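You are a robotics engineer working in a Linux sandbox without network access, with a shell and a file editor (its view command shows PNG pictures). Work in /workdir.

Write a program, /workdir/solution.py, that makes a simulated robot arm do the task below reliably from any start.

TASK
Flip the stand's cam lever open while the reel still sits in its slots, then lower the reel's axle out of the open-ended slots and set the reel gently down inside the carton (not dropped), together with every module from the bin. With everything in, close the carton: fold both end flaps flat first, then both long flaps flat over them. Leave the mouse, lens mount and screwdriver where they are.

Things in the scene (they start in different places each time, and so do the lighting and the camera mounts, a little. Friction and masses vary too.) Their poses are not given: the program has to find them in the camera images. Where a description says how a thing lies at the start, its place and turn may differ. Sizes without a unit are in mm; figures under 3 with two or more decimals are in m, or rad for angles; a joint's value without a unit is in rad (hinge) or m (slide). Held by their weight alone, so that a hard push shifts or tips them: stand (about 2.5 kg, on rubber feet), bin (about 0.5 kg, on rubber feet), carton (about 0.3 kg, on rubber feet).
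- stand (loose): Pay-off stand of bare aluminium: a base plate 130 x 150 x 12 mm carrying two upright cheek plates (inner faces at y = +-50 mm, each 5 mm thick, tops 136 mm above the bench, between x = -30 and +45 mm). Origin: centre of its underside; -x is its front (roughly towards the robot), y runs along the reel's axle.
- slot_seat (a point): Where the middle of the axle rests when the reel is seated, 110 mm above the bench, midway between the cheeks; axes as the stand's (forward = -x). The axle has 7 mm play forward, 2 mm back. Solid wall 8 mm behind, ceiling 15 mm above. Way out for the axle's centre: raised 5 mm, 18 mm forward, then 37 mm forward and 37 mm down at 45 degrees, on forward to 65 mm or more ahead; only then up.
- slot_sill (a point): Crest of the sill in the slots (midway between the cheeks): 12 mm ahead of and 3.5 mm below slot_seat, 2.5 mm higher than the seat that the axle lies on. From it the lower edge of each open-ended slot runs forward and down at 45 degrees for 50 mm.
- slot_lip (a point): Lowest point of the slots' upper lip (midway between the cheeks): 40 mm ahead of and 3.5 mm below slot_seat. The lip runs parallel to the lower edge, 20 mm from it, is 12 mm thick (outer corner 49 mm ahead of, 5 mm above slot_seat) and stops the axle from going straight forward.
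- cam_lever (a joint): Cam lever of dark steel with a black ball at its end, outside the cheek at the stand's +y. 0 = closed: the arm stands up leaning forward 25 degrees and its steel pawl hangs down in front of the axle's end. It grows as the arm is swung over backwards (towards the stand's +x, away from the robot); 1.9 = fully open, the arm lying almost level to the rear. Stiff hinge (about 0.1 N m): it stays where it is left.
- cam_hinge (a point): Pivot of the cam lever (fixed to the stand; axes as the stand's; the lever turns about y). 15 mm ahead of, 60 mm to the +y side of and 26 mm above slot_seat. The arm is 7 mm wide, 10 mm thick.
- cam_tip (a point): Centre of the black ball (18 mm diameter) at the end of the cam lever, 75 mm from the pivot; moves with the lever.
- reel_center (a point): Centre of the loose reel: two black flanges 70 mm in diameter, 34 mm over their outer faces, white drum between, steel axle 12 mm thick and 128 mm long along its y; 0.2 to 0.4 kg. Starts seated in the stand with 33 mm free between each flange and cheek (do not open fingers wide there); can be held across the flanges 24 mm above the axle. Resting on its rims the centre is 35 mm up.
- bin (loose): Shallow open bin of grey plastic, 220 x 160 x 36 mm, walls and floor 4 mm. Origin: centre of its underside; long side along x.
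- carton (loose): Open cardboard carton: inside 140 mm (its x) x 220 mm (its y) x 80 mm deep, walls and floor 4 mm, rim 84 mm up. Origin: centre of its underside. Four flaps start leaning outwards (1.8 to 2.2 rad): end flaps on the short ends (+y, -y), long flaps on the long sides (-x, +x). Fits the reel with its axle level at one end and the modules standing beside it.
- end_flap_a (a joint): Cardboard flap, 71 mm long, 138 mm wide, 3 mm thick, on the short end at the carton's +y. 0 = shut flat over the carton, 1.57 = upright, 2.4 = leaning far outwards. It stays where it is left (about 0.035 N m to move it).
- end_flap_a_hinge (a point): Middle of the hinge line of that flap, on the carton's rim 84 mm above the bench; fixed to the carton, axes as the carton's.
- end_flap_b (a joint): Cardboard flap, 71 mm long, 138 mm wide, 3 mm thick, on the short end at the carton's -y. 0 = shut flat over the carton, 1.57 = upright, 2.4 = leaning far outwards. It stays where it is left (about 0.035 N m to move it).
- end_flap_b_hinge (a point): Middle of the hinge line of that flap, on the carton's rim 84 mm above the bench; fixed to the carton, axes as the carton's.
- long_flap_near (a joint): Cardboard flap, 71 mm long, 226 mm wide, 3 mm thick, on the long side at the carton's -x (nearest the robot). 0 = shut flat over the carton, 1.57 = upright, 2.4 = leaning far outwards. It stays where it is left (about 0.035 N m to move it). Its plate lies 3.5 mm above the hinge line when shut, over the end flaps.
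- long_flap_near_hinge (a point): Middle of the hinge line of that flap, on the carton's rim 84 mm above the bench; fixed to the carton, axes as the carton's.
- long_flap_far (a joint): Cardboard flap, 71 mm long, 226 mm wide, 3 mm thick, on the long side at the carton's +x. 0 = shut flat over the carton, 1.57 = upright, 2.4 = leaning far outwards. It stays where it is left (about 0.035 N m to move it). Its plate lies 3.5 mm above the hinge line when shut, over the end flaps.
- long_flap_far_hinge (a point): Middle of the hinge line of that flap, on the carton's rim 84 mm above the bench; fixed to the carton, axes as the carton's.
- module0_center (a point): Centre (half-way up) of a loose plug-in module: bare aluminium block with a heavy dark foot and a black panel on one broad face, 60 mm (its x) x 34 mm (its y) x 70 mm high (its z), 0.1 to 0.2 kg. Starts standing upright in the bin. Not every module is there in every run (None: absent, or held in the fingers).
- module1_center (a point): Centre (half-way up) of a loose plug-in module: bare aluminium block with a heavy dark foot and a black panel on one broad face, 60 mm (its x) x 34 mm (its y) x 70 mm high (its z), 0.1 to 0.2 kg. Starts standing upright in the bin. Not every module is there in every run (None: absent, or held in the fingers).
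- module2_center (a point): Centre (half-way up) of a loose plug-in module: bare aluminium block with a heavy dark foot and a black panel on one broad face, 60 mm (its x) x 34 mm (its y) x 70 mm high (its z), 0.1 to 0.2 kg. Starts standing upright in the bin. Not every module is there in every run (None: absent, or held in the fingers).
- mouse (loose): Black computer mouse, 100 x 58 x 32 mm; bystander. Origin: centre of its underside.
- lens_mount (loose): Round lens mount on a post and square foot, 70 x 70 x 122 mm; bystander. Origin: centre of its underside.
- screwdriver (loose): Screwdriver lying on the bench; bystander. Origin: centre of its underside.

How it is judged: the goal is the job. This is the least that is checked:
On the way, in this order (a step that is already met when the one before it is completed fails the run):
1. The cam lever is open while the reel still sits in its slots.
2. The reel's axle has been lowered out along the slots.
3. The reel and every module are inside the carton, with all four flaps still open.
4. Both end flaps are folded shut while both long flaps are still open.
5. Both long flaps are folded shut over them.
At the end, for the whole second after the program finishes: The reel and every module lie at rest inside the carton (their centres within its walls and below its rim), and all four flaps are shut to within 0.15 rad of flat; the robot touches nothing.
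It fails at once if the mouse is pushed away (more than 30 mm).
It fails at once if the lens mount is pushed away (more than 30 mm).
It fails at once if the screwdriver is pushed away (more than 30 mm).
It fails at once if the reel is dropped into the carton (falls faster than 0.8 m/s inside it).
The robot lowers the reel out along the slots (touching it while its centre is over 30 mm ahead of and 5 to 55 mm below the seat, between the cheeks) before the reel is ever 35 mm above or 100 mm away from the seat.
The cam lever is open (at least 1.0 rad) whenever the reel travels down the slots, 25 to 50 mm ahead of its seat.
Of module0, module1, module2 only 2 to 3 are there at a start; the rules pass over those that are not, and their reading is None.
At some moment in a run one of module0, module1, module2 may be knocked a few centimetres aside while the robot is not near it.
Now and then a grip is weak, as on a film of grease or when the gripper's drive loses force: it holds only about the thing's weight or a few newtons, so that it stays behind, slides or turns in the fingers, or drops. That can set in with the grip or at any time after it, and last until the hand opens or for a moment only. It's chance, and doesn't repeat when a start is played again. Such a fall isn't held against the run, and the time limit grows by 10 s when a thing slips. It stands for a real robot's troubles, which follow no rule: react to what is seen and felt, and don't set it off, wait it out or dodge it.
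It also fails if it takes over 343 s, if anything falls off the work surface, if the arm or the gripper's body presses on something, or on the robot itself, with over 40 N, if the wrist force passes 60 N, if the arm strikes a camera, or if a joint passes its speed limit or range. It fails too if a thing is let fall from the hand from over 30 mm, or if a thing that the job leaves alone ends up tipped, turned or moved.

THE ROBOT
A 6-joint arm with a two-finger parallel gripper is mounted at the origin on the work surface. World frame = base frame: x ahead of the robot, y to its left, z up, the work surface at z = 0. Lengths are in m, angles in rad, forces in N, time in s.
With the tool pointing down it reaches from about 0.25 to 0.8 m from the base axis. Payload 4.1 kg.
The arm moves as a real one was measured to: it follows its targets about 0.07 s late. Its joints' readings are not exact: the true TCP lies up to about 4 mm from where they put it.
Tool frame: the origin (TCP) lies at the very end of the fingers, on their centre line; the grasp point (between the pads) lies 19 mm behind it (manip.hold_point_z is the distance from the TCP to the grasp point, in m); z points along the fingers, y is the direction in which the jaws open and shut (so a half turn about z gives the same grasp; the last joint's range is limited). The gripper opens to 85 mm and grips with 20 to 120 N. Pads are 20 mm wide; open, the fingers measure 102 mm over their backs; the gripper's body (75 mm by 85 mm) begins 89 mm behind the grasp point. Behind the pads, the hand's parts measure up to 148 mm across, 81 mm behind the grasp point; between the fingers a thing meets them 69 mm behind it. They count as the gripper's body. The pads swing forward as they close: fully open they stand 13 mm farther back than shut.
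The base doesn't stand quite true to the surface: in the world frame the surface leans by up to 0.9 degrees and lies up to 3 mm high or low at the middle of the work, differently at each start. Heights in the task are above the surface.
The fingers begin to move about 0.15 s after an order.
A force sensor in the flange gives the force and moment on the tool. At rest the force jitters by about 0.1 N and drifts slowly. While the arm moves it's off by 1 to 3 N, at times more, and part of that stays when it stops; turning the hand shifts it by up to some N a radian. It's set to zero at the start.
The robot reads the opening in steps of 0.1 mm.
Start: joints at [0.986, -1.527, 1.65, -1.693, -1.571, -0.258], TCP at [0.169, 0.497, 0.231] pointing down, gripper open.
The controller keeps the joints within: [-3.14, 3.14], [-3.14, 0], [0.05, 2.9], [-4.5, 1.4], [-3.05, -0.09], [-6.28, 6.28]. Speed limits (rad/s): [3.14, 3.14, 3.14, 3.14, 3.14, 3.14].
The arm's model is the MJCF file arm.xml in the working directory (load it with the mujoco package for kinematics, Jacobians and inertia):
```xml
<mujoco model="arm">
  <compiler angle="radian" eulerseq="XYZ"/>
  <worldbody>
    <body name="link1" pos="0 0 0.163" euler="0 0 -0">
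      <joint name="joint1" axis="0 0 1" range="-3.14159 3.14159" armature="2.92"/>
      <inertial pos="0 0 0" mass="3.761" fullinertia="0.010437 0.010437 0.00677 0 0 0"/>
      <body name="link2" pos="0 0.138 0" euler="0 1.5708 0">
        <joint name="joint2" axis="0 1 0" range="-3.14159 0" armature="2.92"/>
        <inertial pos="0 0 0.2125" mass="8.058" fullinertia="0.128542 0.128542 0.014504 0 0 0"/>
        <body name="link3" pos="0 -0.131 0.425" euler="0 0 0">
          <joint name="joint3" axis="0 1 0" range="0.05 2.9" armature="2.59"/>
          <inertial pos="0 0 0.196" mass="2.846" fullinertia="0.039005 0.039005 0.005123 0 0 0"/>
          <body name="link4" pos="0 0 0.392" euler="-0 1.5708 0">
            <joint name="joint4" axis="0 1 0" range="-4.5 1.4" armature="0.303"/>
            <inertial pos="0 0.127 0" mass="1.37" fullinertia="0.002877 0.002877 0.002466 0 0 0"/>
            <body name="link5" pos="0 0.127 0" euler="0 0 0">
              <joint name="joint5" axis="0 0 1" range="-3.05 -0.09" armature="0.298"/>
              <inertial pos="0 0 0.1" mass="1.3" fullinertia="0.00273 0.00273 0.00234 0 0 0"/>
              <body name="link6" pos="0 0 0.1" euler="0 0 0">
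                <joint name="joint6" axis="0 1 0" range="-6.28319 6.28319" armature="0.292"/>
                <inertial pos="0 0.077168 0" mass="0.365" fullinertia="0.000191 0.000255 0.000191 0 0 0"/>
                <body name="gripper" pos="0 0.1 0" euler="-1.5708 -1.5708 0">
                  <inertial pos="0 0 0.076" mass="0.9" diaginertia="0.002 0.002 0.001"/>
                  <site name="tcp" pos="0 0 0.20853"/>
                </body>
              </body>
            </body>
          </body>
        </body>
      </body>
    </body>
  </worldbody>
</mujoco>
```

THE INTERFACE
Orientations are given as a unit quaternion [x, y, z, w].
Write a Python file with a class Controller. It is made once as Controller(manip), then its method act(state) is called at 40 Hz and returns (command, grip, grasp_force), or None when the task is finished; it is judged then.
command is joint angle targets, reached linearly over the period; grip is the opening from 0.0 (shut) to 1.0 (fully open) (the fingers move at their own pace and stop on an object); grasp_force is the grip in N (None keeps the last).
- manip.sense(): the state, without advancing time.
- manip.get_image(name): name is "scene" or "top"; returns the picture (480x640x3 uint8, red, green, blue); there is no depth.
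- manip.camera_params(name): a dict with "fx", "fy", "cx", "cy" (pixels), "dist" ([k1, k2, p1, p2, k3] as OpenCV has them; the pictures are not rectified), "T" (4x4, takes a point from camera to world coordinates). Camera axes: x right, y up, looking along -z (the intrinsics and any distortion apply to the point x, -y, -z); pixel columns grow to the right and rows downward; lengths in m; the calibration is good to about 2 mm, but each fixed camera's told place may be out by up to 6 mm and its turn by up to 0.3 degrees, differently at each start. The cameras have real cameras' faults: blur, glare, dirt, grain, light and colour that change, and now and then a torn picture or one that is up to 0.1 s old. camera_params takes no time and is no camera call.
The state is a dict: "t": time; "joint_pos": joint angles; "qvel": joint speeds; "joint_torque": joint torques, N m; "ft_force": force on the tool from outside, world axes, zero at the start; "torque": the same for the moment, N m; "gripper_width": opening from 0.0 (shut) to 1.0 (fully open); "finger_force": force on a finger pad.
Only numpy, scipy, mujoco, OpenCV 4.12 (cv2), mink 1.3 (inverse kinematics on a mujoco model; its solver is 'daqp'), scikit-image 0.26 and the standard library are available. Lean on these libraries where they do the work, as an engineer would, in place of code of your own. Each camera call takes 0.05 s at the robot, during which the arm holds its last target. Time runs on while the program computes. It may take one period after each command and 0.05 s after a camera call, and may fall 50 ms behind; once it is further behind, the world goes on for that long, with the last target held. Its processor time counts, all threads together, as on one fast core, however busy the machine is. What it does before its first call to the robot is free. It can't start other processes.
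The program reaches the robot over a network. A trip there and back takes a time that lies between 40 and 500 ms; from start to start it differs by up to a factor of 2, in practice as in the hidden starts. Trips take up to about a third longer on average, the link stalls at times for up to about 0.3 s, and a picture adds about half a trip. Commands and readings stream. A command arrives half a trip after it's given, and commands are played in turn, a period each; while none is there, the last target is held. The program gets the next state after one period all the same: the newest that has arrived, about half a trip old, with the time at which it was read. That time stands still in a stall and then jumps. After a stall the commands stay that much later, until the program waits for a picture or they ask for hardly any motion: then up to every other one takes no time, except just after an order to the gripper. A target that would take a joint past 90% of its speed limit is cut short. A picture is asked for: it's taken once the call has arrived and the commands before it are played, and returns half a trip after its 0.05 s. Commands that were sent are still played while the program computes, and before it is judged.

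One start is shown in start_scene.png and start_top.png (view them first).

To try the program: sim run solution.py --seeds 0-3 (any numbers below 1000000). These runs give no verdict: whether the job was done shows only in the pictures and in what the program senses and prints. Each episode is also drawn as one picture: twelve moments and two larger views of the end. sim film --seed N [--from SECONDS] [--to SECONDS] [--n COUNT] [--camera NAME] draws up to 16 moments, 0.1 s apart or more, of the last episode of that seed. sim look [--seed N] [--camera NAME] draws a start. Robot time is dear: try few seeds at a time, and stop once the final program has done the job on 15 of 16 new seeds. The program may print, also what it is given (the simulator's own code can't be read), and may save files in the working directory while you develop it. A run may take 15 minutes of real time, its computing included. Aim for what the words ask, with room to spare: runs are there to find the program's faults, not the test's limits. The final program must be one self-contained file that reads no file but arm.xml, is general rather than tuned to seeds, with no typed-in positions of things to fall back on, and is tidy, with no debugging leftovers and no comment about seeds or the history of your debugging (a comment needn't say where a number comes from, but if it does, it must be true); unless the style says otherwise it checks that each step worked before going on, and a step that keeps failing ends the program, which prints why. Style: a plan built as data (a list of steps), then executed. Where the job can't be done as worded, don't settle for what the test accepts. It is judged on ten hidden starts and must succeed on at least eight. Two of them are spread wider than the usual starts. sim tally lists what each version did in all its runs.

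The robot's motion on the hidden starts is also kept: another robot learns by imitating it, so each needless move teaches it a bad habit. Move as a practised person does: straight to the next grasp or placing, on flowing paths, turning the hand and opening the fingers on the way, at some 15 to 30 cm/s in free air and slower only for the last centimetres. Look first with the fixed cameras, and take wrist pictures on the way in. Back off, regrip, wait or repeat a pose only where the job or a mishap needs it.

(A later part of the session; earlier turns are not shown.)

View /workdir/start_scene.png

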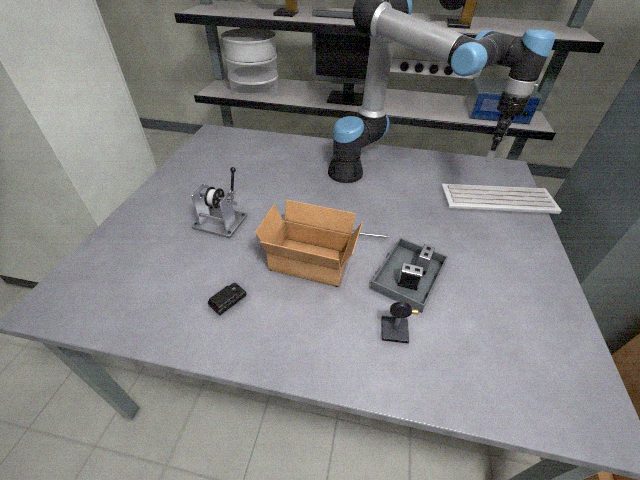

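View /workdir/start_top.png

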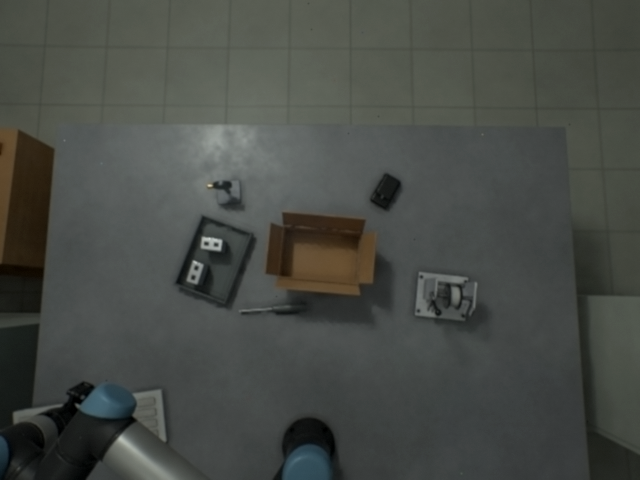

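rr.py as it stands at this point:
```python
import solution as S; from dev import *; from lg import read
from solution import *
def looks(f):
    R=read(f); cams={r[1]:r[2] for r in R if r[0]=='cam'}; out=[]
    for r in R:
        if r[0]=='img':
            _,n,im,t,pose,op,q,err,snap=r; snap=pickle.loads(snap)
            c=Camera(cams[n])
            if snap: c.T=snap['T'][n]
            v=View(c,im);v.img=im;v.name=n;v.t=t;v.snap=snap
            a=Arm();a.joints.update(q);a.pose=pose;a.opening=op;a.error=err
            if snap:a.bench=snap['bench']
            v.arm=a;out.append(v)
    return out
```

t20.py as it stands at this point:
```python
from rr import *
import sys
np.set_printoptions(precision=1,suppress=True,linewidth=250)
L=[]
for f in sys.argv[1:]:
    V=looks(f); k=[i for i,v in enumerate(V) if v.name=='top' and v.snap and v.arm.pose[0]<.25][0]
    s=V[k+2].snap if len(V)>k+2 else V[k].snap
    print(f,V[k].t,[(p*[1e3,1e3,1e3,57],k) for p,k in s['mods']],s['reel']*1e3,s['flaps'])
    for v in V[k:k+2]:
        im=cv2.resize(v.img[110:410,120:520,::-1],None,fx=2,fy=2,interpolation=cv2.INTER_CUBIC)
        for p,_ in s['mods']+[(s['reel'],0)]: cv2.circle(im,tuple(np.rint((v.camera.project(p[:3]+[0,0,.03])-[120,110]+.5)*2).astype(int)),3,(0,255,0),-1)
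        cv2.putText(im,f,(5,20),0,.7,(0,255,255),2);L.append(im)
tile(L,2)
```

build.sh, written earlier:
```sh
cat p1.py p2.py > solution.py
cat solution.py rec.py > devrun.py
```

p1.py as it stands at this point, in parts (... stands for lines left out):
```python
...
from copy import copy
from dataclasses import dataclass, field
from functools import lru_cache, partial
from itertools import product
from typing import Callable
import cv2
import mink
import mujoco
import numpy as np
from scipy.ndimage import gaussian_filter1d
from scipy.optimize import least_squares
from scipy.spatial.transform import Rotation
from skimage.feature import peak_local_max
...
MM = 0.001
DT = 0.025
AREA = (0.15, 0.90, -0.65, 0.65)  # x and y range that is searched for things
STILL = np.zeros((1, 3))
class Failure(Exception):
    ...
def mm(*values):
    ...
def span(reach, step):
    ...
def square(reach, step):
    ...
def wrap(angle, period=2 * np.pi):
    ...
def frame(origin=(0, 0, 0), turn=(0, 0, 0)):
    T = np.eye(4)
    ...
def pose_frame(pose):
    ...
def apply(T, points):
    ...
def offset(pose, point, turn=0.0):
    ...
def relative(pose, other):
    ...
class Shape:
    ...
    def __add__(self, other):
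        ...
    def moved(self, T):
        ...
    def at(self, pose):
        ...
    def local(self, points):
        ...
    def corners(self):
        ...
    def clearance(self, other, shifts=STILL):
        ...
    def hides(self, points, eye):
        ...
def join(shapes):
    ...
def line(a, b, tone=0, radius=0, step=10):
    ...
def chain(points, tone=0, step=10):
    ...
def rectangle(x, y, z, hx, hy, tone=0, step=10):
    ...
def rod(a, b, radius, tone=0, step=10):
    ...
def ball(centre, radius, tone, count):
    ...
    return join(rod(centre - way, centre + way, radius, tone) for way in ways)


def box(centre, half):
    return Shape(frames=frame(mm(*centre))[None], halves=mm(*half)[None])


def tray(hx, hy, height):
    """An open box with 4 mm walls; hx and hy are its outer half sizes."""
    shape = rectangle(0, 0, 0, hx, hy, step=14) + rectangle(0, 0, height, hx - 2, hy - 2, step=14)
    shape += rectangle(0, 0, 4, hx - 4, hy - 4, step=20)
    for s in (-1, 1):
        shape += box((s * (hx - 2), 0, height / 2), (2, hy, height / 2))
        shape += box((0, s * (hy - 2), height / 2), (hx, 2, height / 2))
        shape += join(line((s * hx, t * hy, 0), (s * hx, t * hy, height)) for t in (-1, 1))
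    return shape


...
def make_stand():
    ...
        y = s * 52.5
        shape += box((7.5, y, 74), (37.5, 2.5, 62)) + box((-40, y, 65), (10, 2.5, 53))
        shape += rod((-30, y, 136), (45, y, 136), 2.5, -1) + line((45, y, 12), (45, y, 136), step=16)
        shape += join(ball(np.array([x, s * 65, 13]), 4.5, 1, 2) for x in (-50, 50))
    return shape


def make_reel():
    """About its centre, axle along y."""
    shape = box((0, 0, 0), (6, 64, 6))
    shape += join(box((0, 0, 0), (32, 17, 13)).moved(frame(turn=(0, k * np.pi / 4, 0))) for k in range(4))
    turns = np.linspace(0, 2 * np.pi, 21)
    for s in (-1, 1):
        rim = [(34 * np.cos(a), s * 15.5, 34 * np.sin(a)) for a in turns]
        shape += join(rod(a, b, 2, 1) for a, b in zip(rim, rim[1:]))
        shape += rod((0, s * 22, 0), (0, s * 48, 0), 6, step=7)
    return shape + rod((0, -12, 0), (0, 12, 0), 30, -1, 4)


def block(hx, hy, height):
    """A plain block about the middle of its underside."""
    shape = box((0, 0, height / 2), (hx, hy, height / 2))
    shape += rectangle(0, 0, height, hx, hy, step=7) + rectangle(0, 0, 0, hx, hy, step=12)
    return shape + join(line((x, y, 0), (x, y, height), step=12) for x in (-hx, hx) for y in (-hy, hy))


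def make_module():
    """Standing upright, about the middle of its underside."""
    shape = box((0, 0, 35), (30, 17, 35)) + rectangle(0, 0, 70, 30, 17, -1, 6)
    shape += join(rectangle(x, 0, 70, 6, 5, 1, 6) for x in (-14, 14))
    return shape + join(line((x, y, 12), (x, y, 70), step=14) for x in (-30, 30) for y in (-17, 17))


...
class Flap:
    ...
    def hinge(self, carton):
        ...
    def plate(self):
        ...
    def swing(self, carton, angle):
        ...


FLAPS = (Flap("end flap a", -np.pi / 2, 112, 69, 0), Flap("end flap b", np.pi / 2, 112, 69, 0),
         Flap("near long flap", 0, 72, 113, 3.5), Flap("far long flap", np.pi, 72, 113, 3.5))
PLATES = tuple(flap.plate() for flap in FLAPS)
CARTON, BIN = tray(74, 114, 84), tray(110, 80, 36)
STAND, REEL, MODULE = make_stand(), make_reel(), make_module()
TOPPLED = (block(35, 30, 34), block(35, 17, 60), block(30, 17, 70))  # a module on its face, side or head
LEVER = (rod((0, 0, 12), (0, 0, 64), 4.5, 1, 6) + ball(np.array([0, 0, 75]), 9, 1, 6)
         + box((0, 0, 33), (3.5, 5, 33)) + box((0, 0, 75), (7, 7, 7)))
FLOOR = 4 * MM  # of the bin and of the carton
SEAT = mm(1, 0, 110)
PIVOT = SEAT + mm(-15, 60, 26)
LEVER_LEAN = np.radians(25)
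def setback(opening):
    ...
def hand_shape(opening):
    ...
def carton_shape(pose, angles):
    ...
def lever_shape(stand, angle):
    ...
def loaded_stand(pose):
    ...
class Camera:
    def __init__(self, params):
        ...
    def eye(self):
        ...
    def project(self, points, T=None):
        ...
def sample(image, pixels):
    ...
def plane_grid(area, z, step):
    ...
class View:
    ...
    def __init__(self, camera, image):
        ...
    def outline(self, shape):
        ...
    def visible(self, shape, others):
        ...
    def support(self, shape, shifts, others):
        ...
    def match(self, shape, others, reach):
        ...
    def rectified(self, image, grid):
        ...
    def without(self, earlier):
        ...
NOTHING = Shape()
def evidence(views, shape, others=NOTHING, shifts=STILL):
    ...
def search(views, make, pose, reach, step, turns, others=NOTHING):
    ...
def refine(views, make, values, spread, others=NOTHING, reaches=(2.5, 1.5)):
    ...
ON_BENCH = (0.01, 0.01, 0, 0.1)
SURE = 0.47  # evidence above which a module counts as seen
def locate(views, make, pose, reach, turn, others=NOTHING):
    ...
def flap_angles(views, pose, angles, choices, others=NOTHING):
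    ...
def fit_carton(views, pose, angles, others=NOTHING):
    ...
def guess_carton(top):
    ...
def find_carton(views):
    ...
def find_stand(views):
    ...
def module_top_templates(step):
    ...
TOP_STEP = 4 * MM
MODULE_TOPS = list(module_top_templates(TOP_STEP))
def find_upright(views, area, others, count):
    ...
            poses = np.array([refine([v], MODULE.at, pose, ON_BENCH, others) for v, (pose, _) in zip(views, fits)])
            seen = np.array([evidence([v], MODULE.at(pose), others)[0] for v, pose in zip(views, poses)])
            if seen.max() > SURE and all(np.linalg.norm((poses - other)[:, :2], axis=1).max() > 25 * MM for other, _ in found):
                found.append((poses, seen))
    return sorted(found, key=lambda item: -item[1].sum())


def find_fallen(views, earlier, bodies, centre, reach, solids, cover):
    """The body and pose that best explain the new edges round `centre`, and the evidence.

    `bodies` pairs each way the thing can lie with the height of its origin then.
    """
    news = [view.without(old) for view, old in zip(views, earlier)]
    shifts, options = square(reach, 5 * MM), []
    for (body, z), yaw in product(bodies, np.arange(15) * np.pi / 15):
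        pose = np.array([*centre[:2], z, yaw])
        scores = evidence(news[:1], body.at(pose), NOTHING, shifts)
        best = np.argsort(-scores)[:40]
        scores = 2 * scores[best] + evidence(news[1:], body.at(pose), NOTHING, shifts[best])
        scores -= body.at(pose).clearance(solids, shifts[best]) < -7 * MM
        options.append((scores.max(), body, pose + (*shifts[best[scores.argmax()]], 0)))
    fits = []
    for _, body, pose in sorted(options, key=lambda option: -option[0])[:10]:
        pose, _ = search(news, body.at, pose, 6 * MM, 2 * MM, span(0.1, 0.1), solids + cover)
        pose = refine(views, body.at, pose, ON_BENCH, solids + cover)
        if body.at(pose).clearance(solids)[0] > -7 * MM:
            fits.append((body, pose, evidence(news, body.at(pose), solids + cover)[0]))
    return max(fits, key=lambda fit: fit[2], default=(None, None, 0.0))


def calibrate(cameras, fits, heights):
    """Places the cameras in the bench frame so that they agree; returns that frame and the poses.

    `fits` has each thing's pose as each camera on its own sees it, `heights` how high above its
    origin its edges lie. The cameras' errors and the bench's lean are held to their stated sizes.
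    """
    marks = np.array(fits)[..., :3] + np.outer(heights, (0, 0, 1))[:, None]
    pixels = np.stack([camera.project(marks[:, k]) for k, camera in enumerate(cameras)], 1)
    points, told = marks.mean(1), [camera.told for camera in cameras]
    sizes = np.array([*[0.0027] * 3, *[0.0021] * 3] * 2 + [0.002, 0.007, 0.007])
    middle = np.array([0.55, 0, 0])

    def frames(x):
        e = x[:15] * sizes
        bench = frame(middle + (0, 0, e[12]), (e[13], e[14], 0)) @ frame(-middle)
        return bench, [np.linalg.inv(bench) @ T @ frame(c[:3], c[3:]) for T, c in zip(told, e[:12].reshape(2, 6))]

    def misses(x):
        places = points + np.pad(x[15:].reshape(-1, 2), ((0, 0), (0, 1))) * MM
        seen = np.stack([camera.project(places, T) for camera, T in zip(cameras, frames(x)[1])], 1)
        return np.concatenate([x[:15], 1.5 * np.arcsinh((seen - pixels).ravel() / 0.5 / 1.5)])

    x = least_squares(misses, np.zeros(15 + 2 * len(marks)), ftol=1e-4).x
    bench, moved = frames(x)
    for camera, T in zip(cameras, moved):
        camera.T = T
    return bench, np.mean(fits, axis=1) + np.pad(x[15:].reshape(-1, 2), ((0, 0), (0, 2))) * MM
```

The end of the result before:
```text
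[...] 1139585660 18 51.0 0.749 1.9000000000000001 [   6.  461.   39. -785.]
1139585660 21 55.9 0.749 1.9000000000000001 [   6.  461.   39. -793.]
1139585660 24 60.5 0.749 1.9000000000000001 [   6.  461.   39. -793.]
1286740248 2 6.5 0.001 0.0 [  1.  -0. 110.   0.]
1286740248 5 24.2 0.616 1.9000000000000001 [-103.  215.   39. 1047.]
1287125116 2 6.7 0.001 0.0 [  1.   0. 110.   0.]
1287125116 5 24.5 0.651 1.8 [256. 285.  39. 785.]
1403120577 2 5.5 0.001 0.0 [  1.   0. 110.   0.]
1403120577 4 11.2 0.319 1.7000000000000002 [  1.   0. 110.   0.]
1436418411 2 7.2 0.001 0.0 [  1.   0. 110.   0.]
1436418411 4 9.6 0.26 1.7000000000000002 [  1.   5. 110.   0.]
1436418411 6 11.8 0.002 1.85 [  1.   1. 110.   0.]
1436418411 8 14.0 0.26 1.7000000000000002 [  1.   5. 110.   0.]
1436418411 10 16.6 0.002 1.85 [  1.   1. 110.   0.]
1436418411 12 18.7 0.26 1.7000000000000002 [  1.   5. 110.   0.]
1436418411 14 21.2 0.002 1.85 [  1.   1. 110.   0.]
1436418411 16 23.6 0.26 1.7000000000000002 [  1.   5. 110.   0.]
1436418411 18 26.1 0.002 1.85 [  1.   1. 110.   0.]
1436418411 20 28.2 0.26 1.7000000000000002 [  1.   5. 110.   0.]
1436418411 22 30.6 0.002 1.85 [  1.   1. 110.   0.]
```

```bash
cd /workdir && export OMP_NUM_THREADS=1 OPENBLAS_NUM_THREADS=1 && cat > t23.py <<'E'
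from rr import *
L=[]
for f,k in [('1436418411',2),('833032284',2),('959695729',2),('963567397',2),('1403120577',2),('1403120577',4)]:
    V=looks(f)[k:k+2];s=V[0].snap
    for v in V[1:]:
        c=offset(s['stand'],SEAT)
        L+=[draw(S,v,NOTHING+line((0,0,0),(1,0,0)),c,r=30,k=8,txt=f)]
tile(L,3)
E
python t23.py
```

View /workdir/pics/z.png

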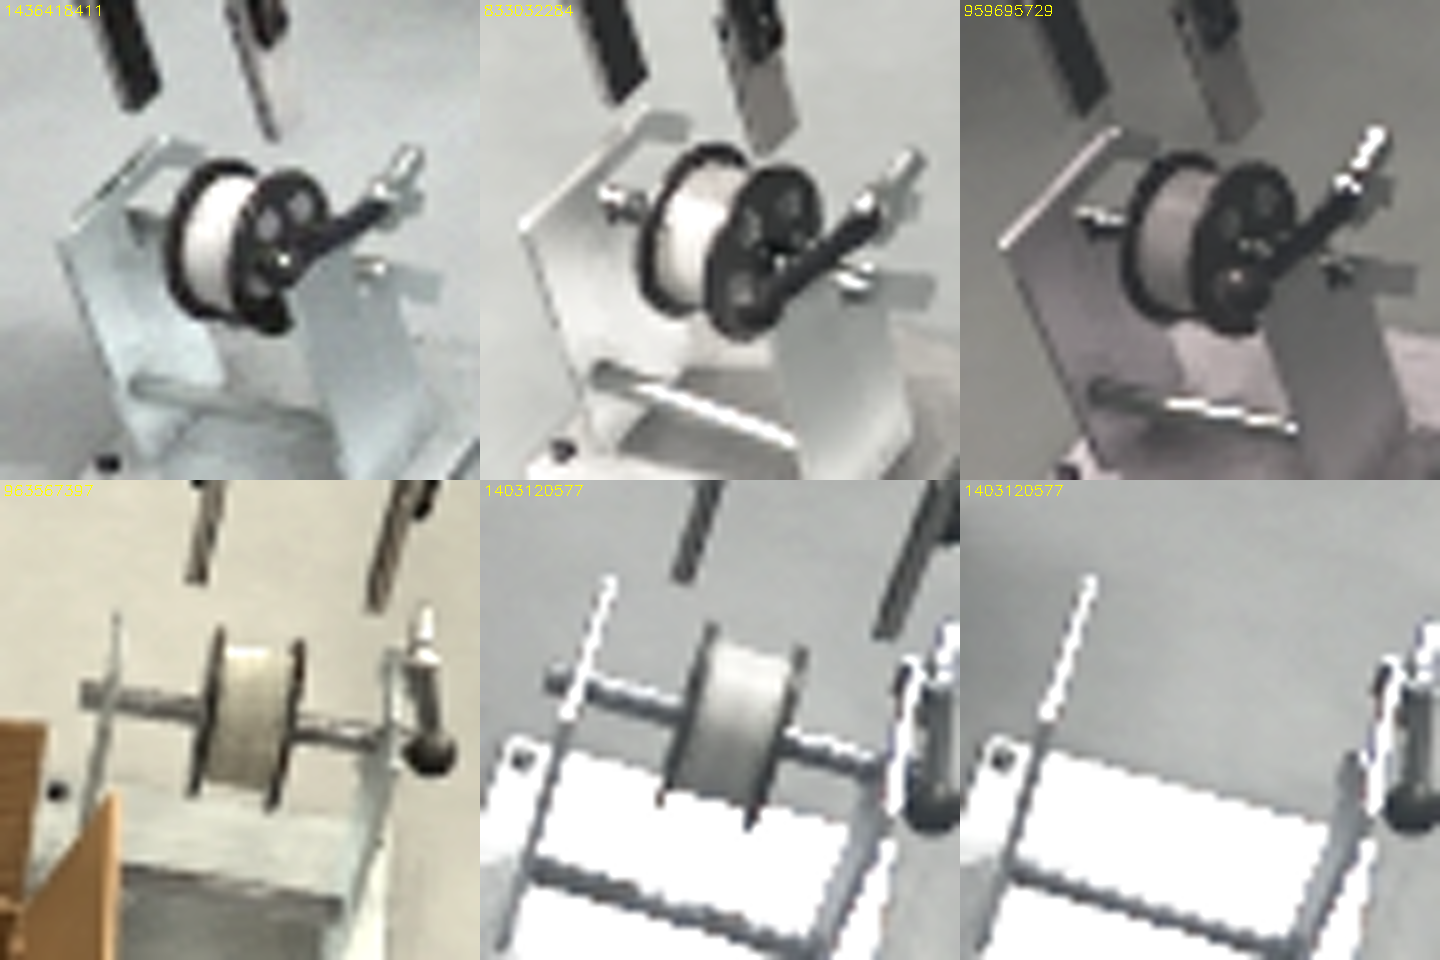

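```bash
cd /workdir && export OMP_NUM_THREADS=1 OPENBLAS_NUM_THREADS=1 && cat > t24.py <<'E'
from rr import *
np.set_printoptions(precision=2,suppress=True,linewidth=250)
def disc(y,r,h,n=4):
    a=np.pi/2/n
    return join(box((0,y,0),(r*np.cos(a),h,r*np.sin(a))).moved(frame(turn=(0,2*k*a,0))) for k in range(n))
def mk(rd=29,junction=True,drumrod=True,rr=2,R=33.5):
    shape=box((0,0,0),(6,64,6))+disc(0,rd,14,3)
    turns=np.linspace(0,2*np.pi,21)
    for s in(-1,1):
        shape+=disc(s*15.5,35,1.5)
        rim=[(R*np.cos(a),s*15.5,R*np.sin(a)) for a in turns]
        shape+=join(rod(a,b,rr,1) for a,b in zip(rim,rim[1:]))
        shape+=rod((0,s*22,0),(0,s*48,0),6,step=7)
        if junction: shape+=chain([(rd*np.cos(a),s*13.8,rd*np.sin(a)) for a in turns],s*junction,5)
    return shape+(rod((0,-12,0),(0,12,0),rd,-1,4) if drumrod else NOTHING)
models=dict(old=REEL,a=mk(junction=0),b=mk(junction=1),c=mk(junction=-1),d=mk(27,1),e=mk(27,-1),f=mk(31,1),g=mk(31,-1))
if __name__=='__main__':
  print(list(models))
  for f,k,d in pickle.load(open('hov.pkl','rb')):
    if not(d<.01 and k<7 or (f,k) in[('1403120577',4),('1436418411',4),('834116270',7),('834346048',7),('1286740248',5),('1139585660',5)]):continue
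    V=looks(f)[k:k+2];s=V[0].snap;cov=V[0].arm.shape()+carton_shape(s['carton'],s['flaps'])+STAND.at(s['stand'])+lever_shape(s['stand'],1.7)
    seat=offset(s['stand'],SEAT);sl=span(12,1.5);slides=np.outer(sl,pose_frame(seat)[:3,1])*MM
    r=[evidence(V,m.at(seat),cov,slides) for m in models.values()]
    print(f,k,'%.2f'%d,np.array([x.max() for x in r]),np.array([sl[x.argmax()] for x in r]))
E
python t24.py
```

```text
['old', 'a', 'b', 'c', 'd', 'e', 'f', 'g']
155581953 4 0.00 [0.41 0.37 0.13 0.4  0.19 0.46 0.1  0.36] [ 1.5  1.5 -4.5  1.5 -6.   1.5  1.5  1.5]
155592160 4 0.00 [0.59 0.58 0.35 0.37 0.34 0.34 0.36 0.36] [-1.5 -1.5 -1.5 -1.5 -1.5 -1.5 -1.5 -1.5]
155581937 5 0.00 [0.49 0.44 0.24 0.34 0.22 0.32 0.25 0.34] [0.  0.  1.5 0.  0.  0.  1.5 0. ]
155617544 6 0.00 [0.54 0.51 0.26 0.4  0.23 0.39 0.27 0.41] [-1.5 -1.5 -1.5 -1.5 -1.5 -1.5 -1.5 -1.5]
236554019 4 0.00 [0.37 0.29 0.13 0.26 0.17 0.32 0.12 0.26] [1.5 1.5 1.5 1.5 3.  1.5 1.5 1.5]
230388660 4 0.00 [0.53 0.48 0.28 0.33 0.28 0.33 0.3  0.33] [ 0.   0.   0.  -1.5  0.  -1.5  0.  -1.5]
271329393 5 0.00 [ 0.23  0.15 -0.02  0.23  0.03  0.3  -0.02  0.21] [ 4.5  3.  -3.   3.   3.   0.  -1.5  3. ]
834116270 2 0.00 [0.37 0.32 0.15 0.29 0.17 0.33 0.13 0.26] [1.5 1.5 1.5 1.5 3.  1.5 1.5 1.5]
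834116270 7 0.51 [-0.01 -0.06 -0.   -0.04  0.   -0.02  0.   -0.03] [ 4.5  4.5 12.   4.5 12.   4.5 12.   4.5]
833347166 2 0.00 [0.37 0.31 0.09 0.41 0.13 0.44 0.07 0.35] [ 1.5  1.5 -3.   1.5  1.5  1.5 -3.   1.5]
833032284 2 0.00 [0.24 0.15 0.04 0.26 0.07 0.3  0.04 0.24] [  3.    3.   -4.5   3.   -6.    3.  -12.    3. ]
834346048 2 0.00 [0.49 0.43 0.24 0.33 0.22 0.32 0.26 0.33] [0.  0.  1.5 0.  1.5 0.  1.5 0. ]
834346048 7 0.59 [0.01 0.05 0.05 0.06 0.05 0.04 0.05 0.05] [ 3.   1.5  7.5 -9.   9.  -9.   7.5 -9. ]
952129148 2 0.00 [0.48 0.53 0.31 0.37 0.32 0.41 0.28 0.3 ] [-1.5 -1.5 -1.5 -1.5 -1.5 -1.5 -1.5 -1.5]
959695729 2 0.00 [0.29 0.21 0.04 0.33 0.05 0.31 0.   0.34] [  4.5   3.  -12.    3.  -12.    1.5 -12.    3. ]
980921040 2 0.00 [0.43 0.31 0.16 0.41 0.14 0.45 0.06 0.33] [  3.    3.   -4.5   3.  -12.    3.   -3.    3. ]
963567397 2 0.00 [0.46 0.39 0.21 0.33 0.22 0.35 0.21 0.31] [-1.5 -1.5  0.  -1.5  0.  -1.5  0.  -1.5]
1139524703 2 0.00 [0.48 0.53 0.31 0.37 0.32 0.41 0.28 0.3 ] [-1.5 -1.5 -1.5 -1.5 -1.5 -1.5 -1.5 -1.5]
1139585660 2 0.00 [ 0.28  0.21  0.03  0.33  0.04  0.31 -0.01  0.34] [  4.5   3.  -12.    3.  -12.    1.5 -12.    3. ]
1139585660 5 0.75 [ 0.03  0.    0.07 -0.    0.06  0.01  0.07 -0.03] [ 3.   3.  -1.5 12.  -6.  12.   1.5 12. ]
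1286740248 2 0.00 [0.43 0.31 0.16 0.41 0.14 0.45 0.06 0.33] [  3.    3.   -4.5   3.  -12.    3.   -3.    3. ]
1286740248 5 0.62 [-0.01 -0.01 -0.   -0.01 -0.   -0.02  0.02 -0.01] [-1.5 -1.5  0.  -1.5  0.  -3.  -1.5 12. ]
1287125116 2 0.00 [0.4  0.37 0.13 0.4  0.19 0.46 0.11 0.36] [ 1.5  1.5 -4.5  1.5 -6.   1.5 -4.5  1.5]
1403120577 2 0.00 [0.53 0.47 0.27 0.35 0.27 0.33 0.29 0.35] [ 0.   0.   0.  -1.5  0.  -1.5  0.  -1.5]
1403120577 4 0.32 [-0.02 -0.03  0.03 -0.01  0.01 -0.04  0.03  0.02] [-7.5 -6.   3.  -7.5  6.  -7.5  4.5 -7.5]
1436418411 2 0.00 [ 0.22  0.16 -0.02  0.24  0.04  0.29 -0.04  0.22] [ 4.5  3.   4.5  1.5  3.   0.  -3.   3. ]
1436418411 4 0.26 [0.28 0.21 0.02 0.33 0.07 0.37 0.01 0.29] [  1.5   1.5  -6.    1.5 -12.    0.   -4.5   1.5]
1436418411 6 0.00 [ 0.22  0.16 -0.02  0.25  0.04  0.29 -0.04  0.24] [  4.5   3.  -12.    3.    4.5   0.   -3.    3. ]
```

```bash
cd /workdir && export OMP_NUM_THREADS=1 OPENBLAS_NUM_THREADS=1 && sed -i 's/^models=.*/models=dict(e=mk(27,-1),a=mk(26,-1),b=mk(25,-1),c=mk(26,-1,R=34),d=mk(26,-1,R=33),f=mk(26,-1,rr=2.5,R=33),g=mk(26,-1,rr=1.5,R=34))/; s/s\*junction,5)/s*junction,8)/' t24.py && python t24.py
```

```text
['e', 'a', 'b', 'c', 'd', 'f', 'g']
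155581953 4 0.00 [0.42 0.41 0.41 0.41 0.42 0.45 0.36] [1.5 1.5 1.5 1.5 1.5 1.5 1.5]
155592160 4 0.00 [0.41 0.39 0.38 0.39 0.4  0.43 0.35] [-1.5 -1.5 -1.5 -1.5 -1.5 -1.5 -1.5]
155581937 5 0.00 [0.38 0.36 0.36 0.35 0.35 0.39 0.32] [0. 0. 0. 0. 0. 0. 0.]
155617544 6 0.00 [0.44 0.43 0.41 0.41 0.43 0.46 0.36] [-1.5 -1.5 -1.5 -1.5 -1.5 -1.5 -1.5]
236554019 4 0.00 [0.33 0.34 0.33 0.31 0.35 0.37 0.26] [1.5 1.5 1.5 1.5 1.5 1.5 1.5]
230388660 4 0.00 [0.39 0.39 0.39 0.37 0.39 0.43 0.31] [ 0.   0.   0.   0.   0.   0.  -1.5]
271329393 5 0.00 [0.27 0.26 0.26 0.24 0.28 0.32 0.22] [ 1.5  0.  -1.5  0.   0.   1.5 -1.5]
834116270 2 0.00 [0.34 0.35 0.34 0.32 0.36 0.37 0.27] [1.5 1.5 1.5 1.5 1.5 1.5 1.5]
834116270 7 0.51 [-0.03 -0.02 -0.01 -0.03 -0.02 -0.02 -0.03] [4.5 4.5 4.5 4.5 4.5 4.5 4.5]
833347166 2 0.00 [0.39 0.41 0.42 0.4  0.42 0.45 0.35] [1.5 1.5 1.5 1.5 1.5 1.5 1.5]
833032284 2 0.00 [0.25 0.26 0.26 0.24 0.27 0.33 0.21] [3. 3. 3. 3. 3. 3. 3.]
834346048 2 0.00 [0.37 0.35 0.35 0.35 0.36 0.39 0.32] [0. 0. 0. 0. 0. 0. 0.]
834346048 7 0.59 [0.04 0.02 0.01 0.03 0.02 0.03 0.03] [-9. -9. -9. -9. -9. -9. -9.]
952129148 2 0.00 [0.47 0.46 0.46 0.46 0.47 0.5  0.4 ] [-1.5 -1.5 -1.5 -1.5 -1.5 -1.5 -1.5]
959695729 2 0.00 [0.28 0.28 0.27 0.25 0.29 0.33 0.23] [ 3.   3.   3.   3.   3.   1.5 -1.5]
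980921040 2 0.00 [0.39 0.41 0.4  0.38 0.42 0.47 0.3 ] [3. 3. 3. 3. 3. 3. 3.]
963567397 2 0.00 [0.38 0.38 0.37 0.36 0.39 0.41 0.31] [-1.5 -1.5 -1.5 -1.5 -1.5 -1.5 -1.5]
1139524703 2 0.00 [0.47 0.46 0.46 0.46 0.47 0.5  0.4 ] [-1.5 -1.5 -1.5 -1.5 -1.5 -1.5 -1.5]
1139585660 2 0.00 [0.28 0.27 0.27 0.25 0.29 0.33 0.23] [ 3.   3.   3.   3.   3.   1.5 -1.5]
1139585660 5 0.75 [ 0.   -0.   -0.01 -0.01 -0.   -0.   -0.01] [12. 12. 12. 12. 12. 12. 12.]
1286740248 2 0.00 [0.39 0.41 0.4  0.38 0.42 0.47 0.3 ] [3. 3. 3. 3. 3. 3. 3.]
1286740248 5 0.62 [-0.02 -0.03 -0.02 -0.03 -0.03 -0.03 -0.03] [-1.5 -3.  -3.  -3.  -3.  -3.  -3. ]
1287125116 2 0.00 [0.42 0.42 0.42 0.41 0.43 0.46 0.37] [1.5 1.5 1.5 1.5 1.5 1.5 1.5]
1403120577 2 0.00 [0.38 0.38 0.38 0.37 0.39 0.43 0.31] [0. 0. 0. 0. 0. 0. 0.]
1403120577 4 0.32 [-0.05 -0.05 -0.05 -0.05 -0.05 -0.05 -0.05] [-7.5 -7.5 -7.5 -7.5 -7.5 -7.5 -7.5]
1436418411 2 0.00 [0.26 0.25 0.24 0.22 0.28 0.31 0.2 ] [ 1.5  1.5  3.   0.   1.5  1.5 -1.5]
1436418411 4 0.26 [0.32 0.32 0.31 0.3  0.34 0.38 0.26] [1.5 0.  0.  1.5 0.  1.5 0. ]
1436418411 6 0.00 [0.26 0.25 0.24 0.23 0.27 0.31 0.21] [ 1.5  0.  -1.5  0.   1.5  1.5 -1.5]
```

```bash
cd /workdir && export OMP_NUM_THREADS=1 OPENBLAS_NUM_THREADS=1 && python - <<'E'
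s=open('p1.py').read()
a=s.index('def make_reel');b=s.index('def block')
s=s[:a]+'''def make_reel():
    """About its centre, axle along y."""
    shape = box((0, 0, 0), (6, 64, 6)) + disc(0, 26, 14, 3) + rod((0, -12, 0), (0, 12, 0), 26, -1, 4)
    for s in (-1, 1):
        rim = ring(s * 15.5, 33)
        shape += disc(s * 15.5, 35, 1.5, 4) + join(rod(a, b, 2.5, 1) for a, b in zip(rim, rim[1:]))
        shape += chain(ring(s * 13.8, 26), -s) + rod((0, s * 22, 0), (0, s * 48, 0), 6, step=7)
    return shape


'''+s[b:]
s=s.replace('''def tray(hx''','''def ring(y, radius):
    """Points on a circle round the y axis."""
    return [(radius * np.cos(a), y, radius * np.sin(a)) for a in np.linspace(0, 2 * np.pi, 21)]


def disc(y, radius, half, count):
    """`count` boxes that nearly fill a disc round the y axis."""
    a = np.pi / 2 / count
    slab = box((0, y, 0), (radius * np.cos(a), half, radius * np.sin(a)))
    return join(slab.moved(frame(turn=(0, 2 * k * a, 0))) for k in range(count))


def tray(hx''')
open('p1.py','w').write(s)
E
sh build.sh; python t20.py 1139524703 1139585660 1403120577
```

View /workdir/pics/z.png

```text
1139524703 21.1583 [(array([ 510.9, -439.1,    4. ,  163.6]), np.False_), (array([ 439.1, -238.6,    2. ,  140.5]), np.False_)] [570.3 -42.1  39.  838.4] [2.1 1.9 1.8 2.1]
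1139585660 22.3167 [(array([480.2, 332.4,   4. ,  95.9]), np.False_), (array([440.9, 152.7,   2. , 111.1]), np.False_)] [ 590.7   38.8   39.  -864.6] [2.1 1.8 2.2 2. ]
1403120577 11.15 [(array([ 637.5, -318.7,    4. ,   66.3]), np.False_), (array([ 557.9, -382.3,    4. ,  110.6]), np.False_)] [ 540.1  299.   110.  -174. ] [2.  2.1 1.9 2.1]
```

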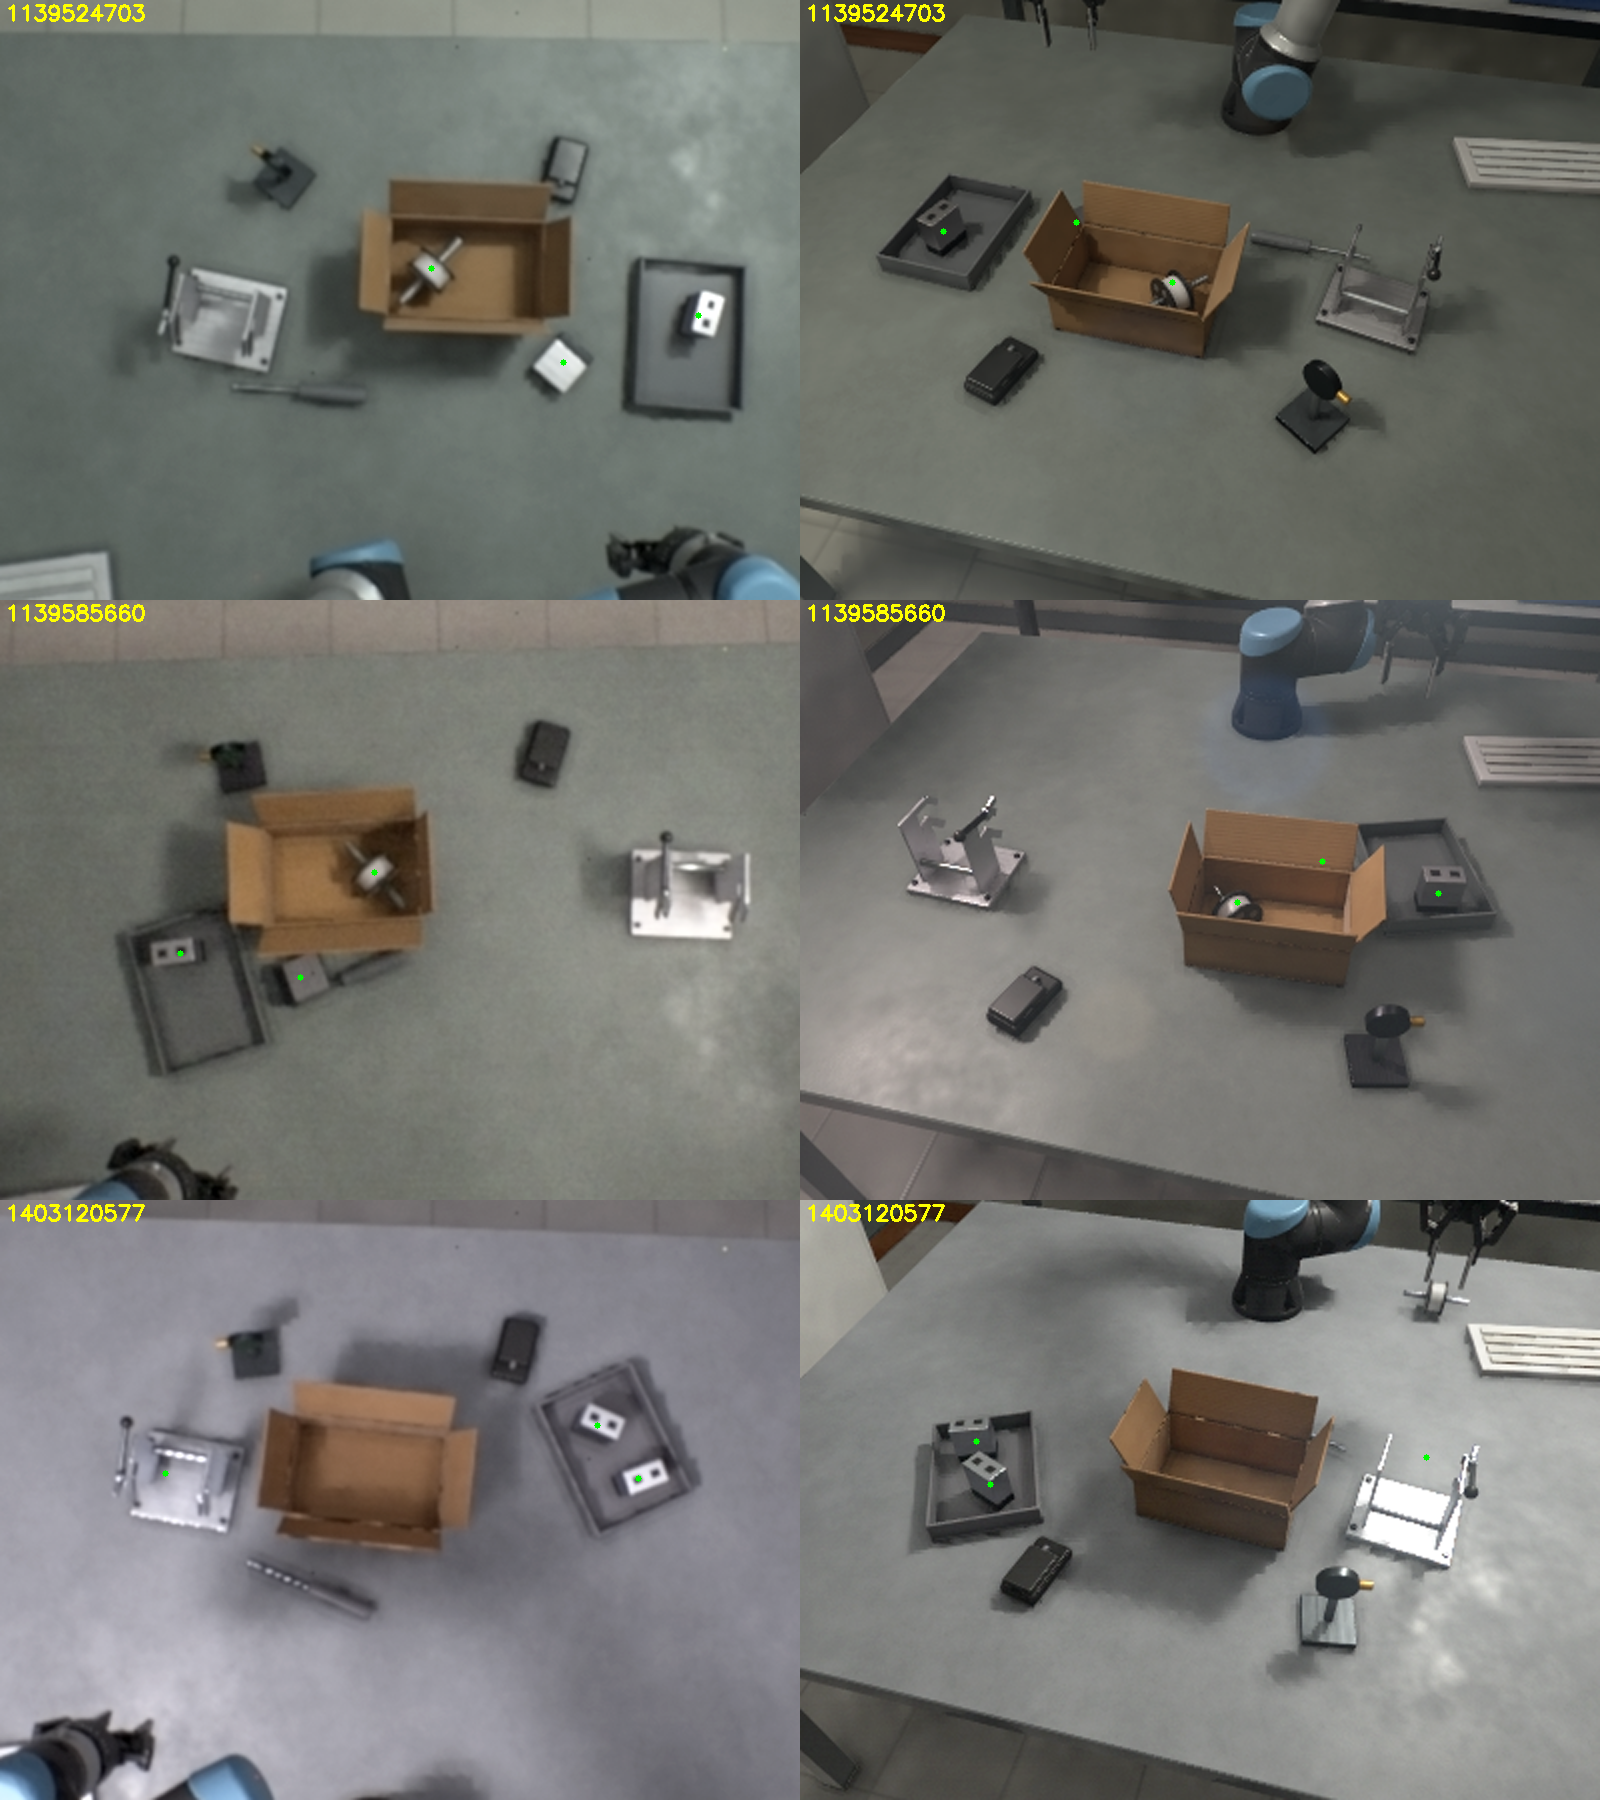

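```bash
cd /workdir && export OMP_NUM_THREADS=1 OPENBLAS_NUM_THREADS=1 && python - <<'E'
s=open('p1.py').read()
a=s.index('def make_module');
s=s[:a]+'''def lying_module(half_width, height):
    """A block 70 mm long with its dark foot at +x."""
    y = half_width
    return block(35, y, height) + chain([(24, -y, 0), (24, -y, height), (24, y, height), (24, y, 0)], -1, 5)


'''+s[a:]
s=s.replace("TOPPLED = (block(35, 30, 34), block(35, 17, 60), block(30, 17, 70))","TOPPLED = (lying_module(30, 34), lying_module(17, 60), block(30, 17, 70))")
a=s.index('def find_fallen');b=s.index('def calibrate')
s=s[:a]+'''def fresh_spots(views, earlier, area, hidden):
    """Places in the area where the pictures have gained most edges."""
    grid = plane_grid(area, 35 * MM, 6 * MM)
    gains = []
    for view, old in zip(views, earlier):
        now, before = (np.linalg.norm(v.fine[..., 2:], axis=2) for v in (view, old))
        gain = view.rectified(np.maximum(now - cv2.dilate(before, None) - 0.2, 0), grid)
        gain[hidden.hides(grid.reshape(-1, 3), view.camera.eye).reshape(gain.shape)] = 0
        gains.append(cv2.GaussianBlur(gain, (0, 0), 3.5))
    return [grid[i, j] for gain in gains for i, j in peak_local_max(gain, 5, num_peaks=5, exclude_border=False)]


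def find_fallen(views, earlier, bodies, spots, solids, cover):
    """The body and pose that best explain the new edges at one of the spots, and the evidence.

    `bodies` pairs each way the thing can lie with the height of its origin then.
    """
    news, others = [view.without(old) for view, old in zip(views, earlier)], solids + cover
    shifts, options = square(28 * MM, 4 * MM), []
    for spot, (body, z), yaw in product(spots, bodies, span(np.pi, 0.21)):
        pose = np.array([*spot[:2], z, yaw])
        scores = evidence(news, body.at(pose), others, shifts)
        scores -= body.at(pose).clearance(solids, shifts) < -7 * MM
        options.append((scores.max(), body, pose + (*shifts[scores.argmax()], 0)))
    fits = []
    for _, body, pose in sorted(options, key=lambda option: -option[0])[:10]:
        pose, _ = search(news, body.at, pose, 6 * MM, 2 * MM, span(0.1, 0.1), others)
        pose = refine(views, body.at, pose, ON_BENCH, others)
        if body.at(pose).clearance(solids)[0] > -7 * MM:
            fits.append((body, pose, evidence(news, body.at(pose), others)[0]))
    return max(fits, key=lambda fit: fit[2], default=(None, None, 0.0))


'''+s[b:]
open('p1.py','w').write(s)
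E
sh build.sh
cat > t25.py <<'E'
from rr import *
import sys
np.set_printoptions(precision=2,suppress=True,linewidth=250)
L=[]
for f,what in [a.split(':') for a in sys.argv[1:]]:
    A=looks(f); k=[i for i,v in enumerate(A) if v.name=='top' and v.snap and v.arm.pose[0]<.25][0]
    V=A[k:k+2];s=V[0].snap
    for a,n in zip(A[:2],('top','scene')): a.camera.T=s['T'][n]
    cover=V[0].arm.shape()
    solids=carton_shape(s['carton'],s['flaps'])+STAND.at(s['stand'])+lever_shape(s['stand'],s['lever'])
    known=join(MODULE.at(p) for p,_ in s['mods'] if p[2]<.01)+(REEL.at(s['reel']) if what!='r' else NOTHING)
    if what=='r': area=(-.15,.85,-.7,.7);bodies=[(REEL,.035)]
    else:
        c=[p for p,_ in s['mods'] if p[2]>.01][0];area=(c[0]-.3,c[0]+.3,c[1]-.3,c[1]+.3);bodies=[(b,.002) for b in TOPPLED]
    t=time.process_time()
    spots=fresh_spots(V,A[:2],area,cover+known);t1=time.process_time()-t
    body,pose,score=find_fallen(V,A[:2],bodies,spots,solids+known,cover)
    print(f,[b is body for b,_ in bodies],pose*[1e3,1e3,1e3,57],score,t1,time.process_time()-t);print(np.array(spots)[:,:2].T*1e3)
    L+=[draw(S,v,body.at(pose),pose,r=30,k=6,txt=f) for v in V]
tile(L,4)
E
python t25.py 1139524703:m 1139585660:m 1403120577:r 1286740248:m 1287125116:m
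```

View /workdir/pics/z.png

```text
1139524703 [True, False, False] [ 427.02 -228.05    2.    136.21] 0.5502891620606631 0.28983650100000014 3.6535618550000004
[[ 410.37  542.37  200.37  182.37  566.37  416.37  572.37]
 [-208.88  -40.88 -406.88 -316.88  -76.88 -424.88 -226.88]]
1139585660 [False, True, False] [ 435.89  148.54    2.   -156.67] 0.516926905650366 0.25263392000000007 4.979887490000001
[[407.26 575.26 593.26 203.26 155.26 581.26 545.26 281.26 371.26]
 [170.83  14.83  98.83 416.83 266.83  74.83  -3.17 524.83 368.83]]
1403120577 [True] [-45.14 340.96  35.    -2.4 ] 0.4665826157662518 0.49055988699999986 3.060685940999999
[[ 618.  168.  102.  192.    0.  -54.   30. -150.  486.   42.]
 [ 386.  332.  158.  410.   92.  344.  122.   80.  398. -208.]]
1286740248 [False, False, True] [577.14 118.12   2.    88.04] 0.580246768496033 0.15073166600000043 7.641535990000001
[[ 575.98  527.98  413.98  683.98  731.98  569.98  491.98  545.98  719.98  305.98]
 [ 114.34  324.34   66.34  426.34 -167.66  330.34  408.34   84.34  426.34  -23.66]]
1287125116 [True, False, False] [593.36  -4.22   2.     1.92] 0.3975448347873878 0.18702370799999812 5.749457388
[[ 612.64  624.64  726.64  342.64  798.64  546.64  612.64  474.64  282.64  702.64]
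 [ -14.7   -98.7  -254.7  -176.7  -176.7   -20.7  -122.7   321.3   -68.7    -2.7 ]]
```

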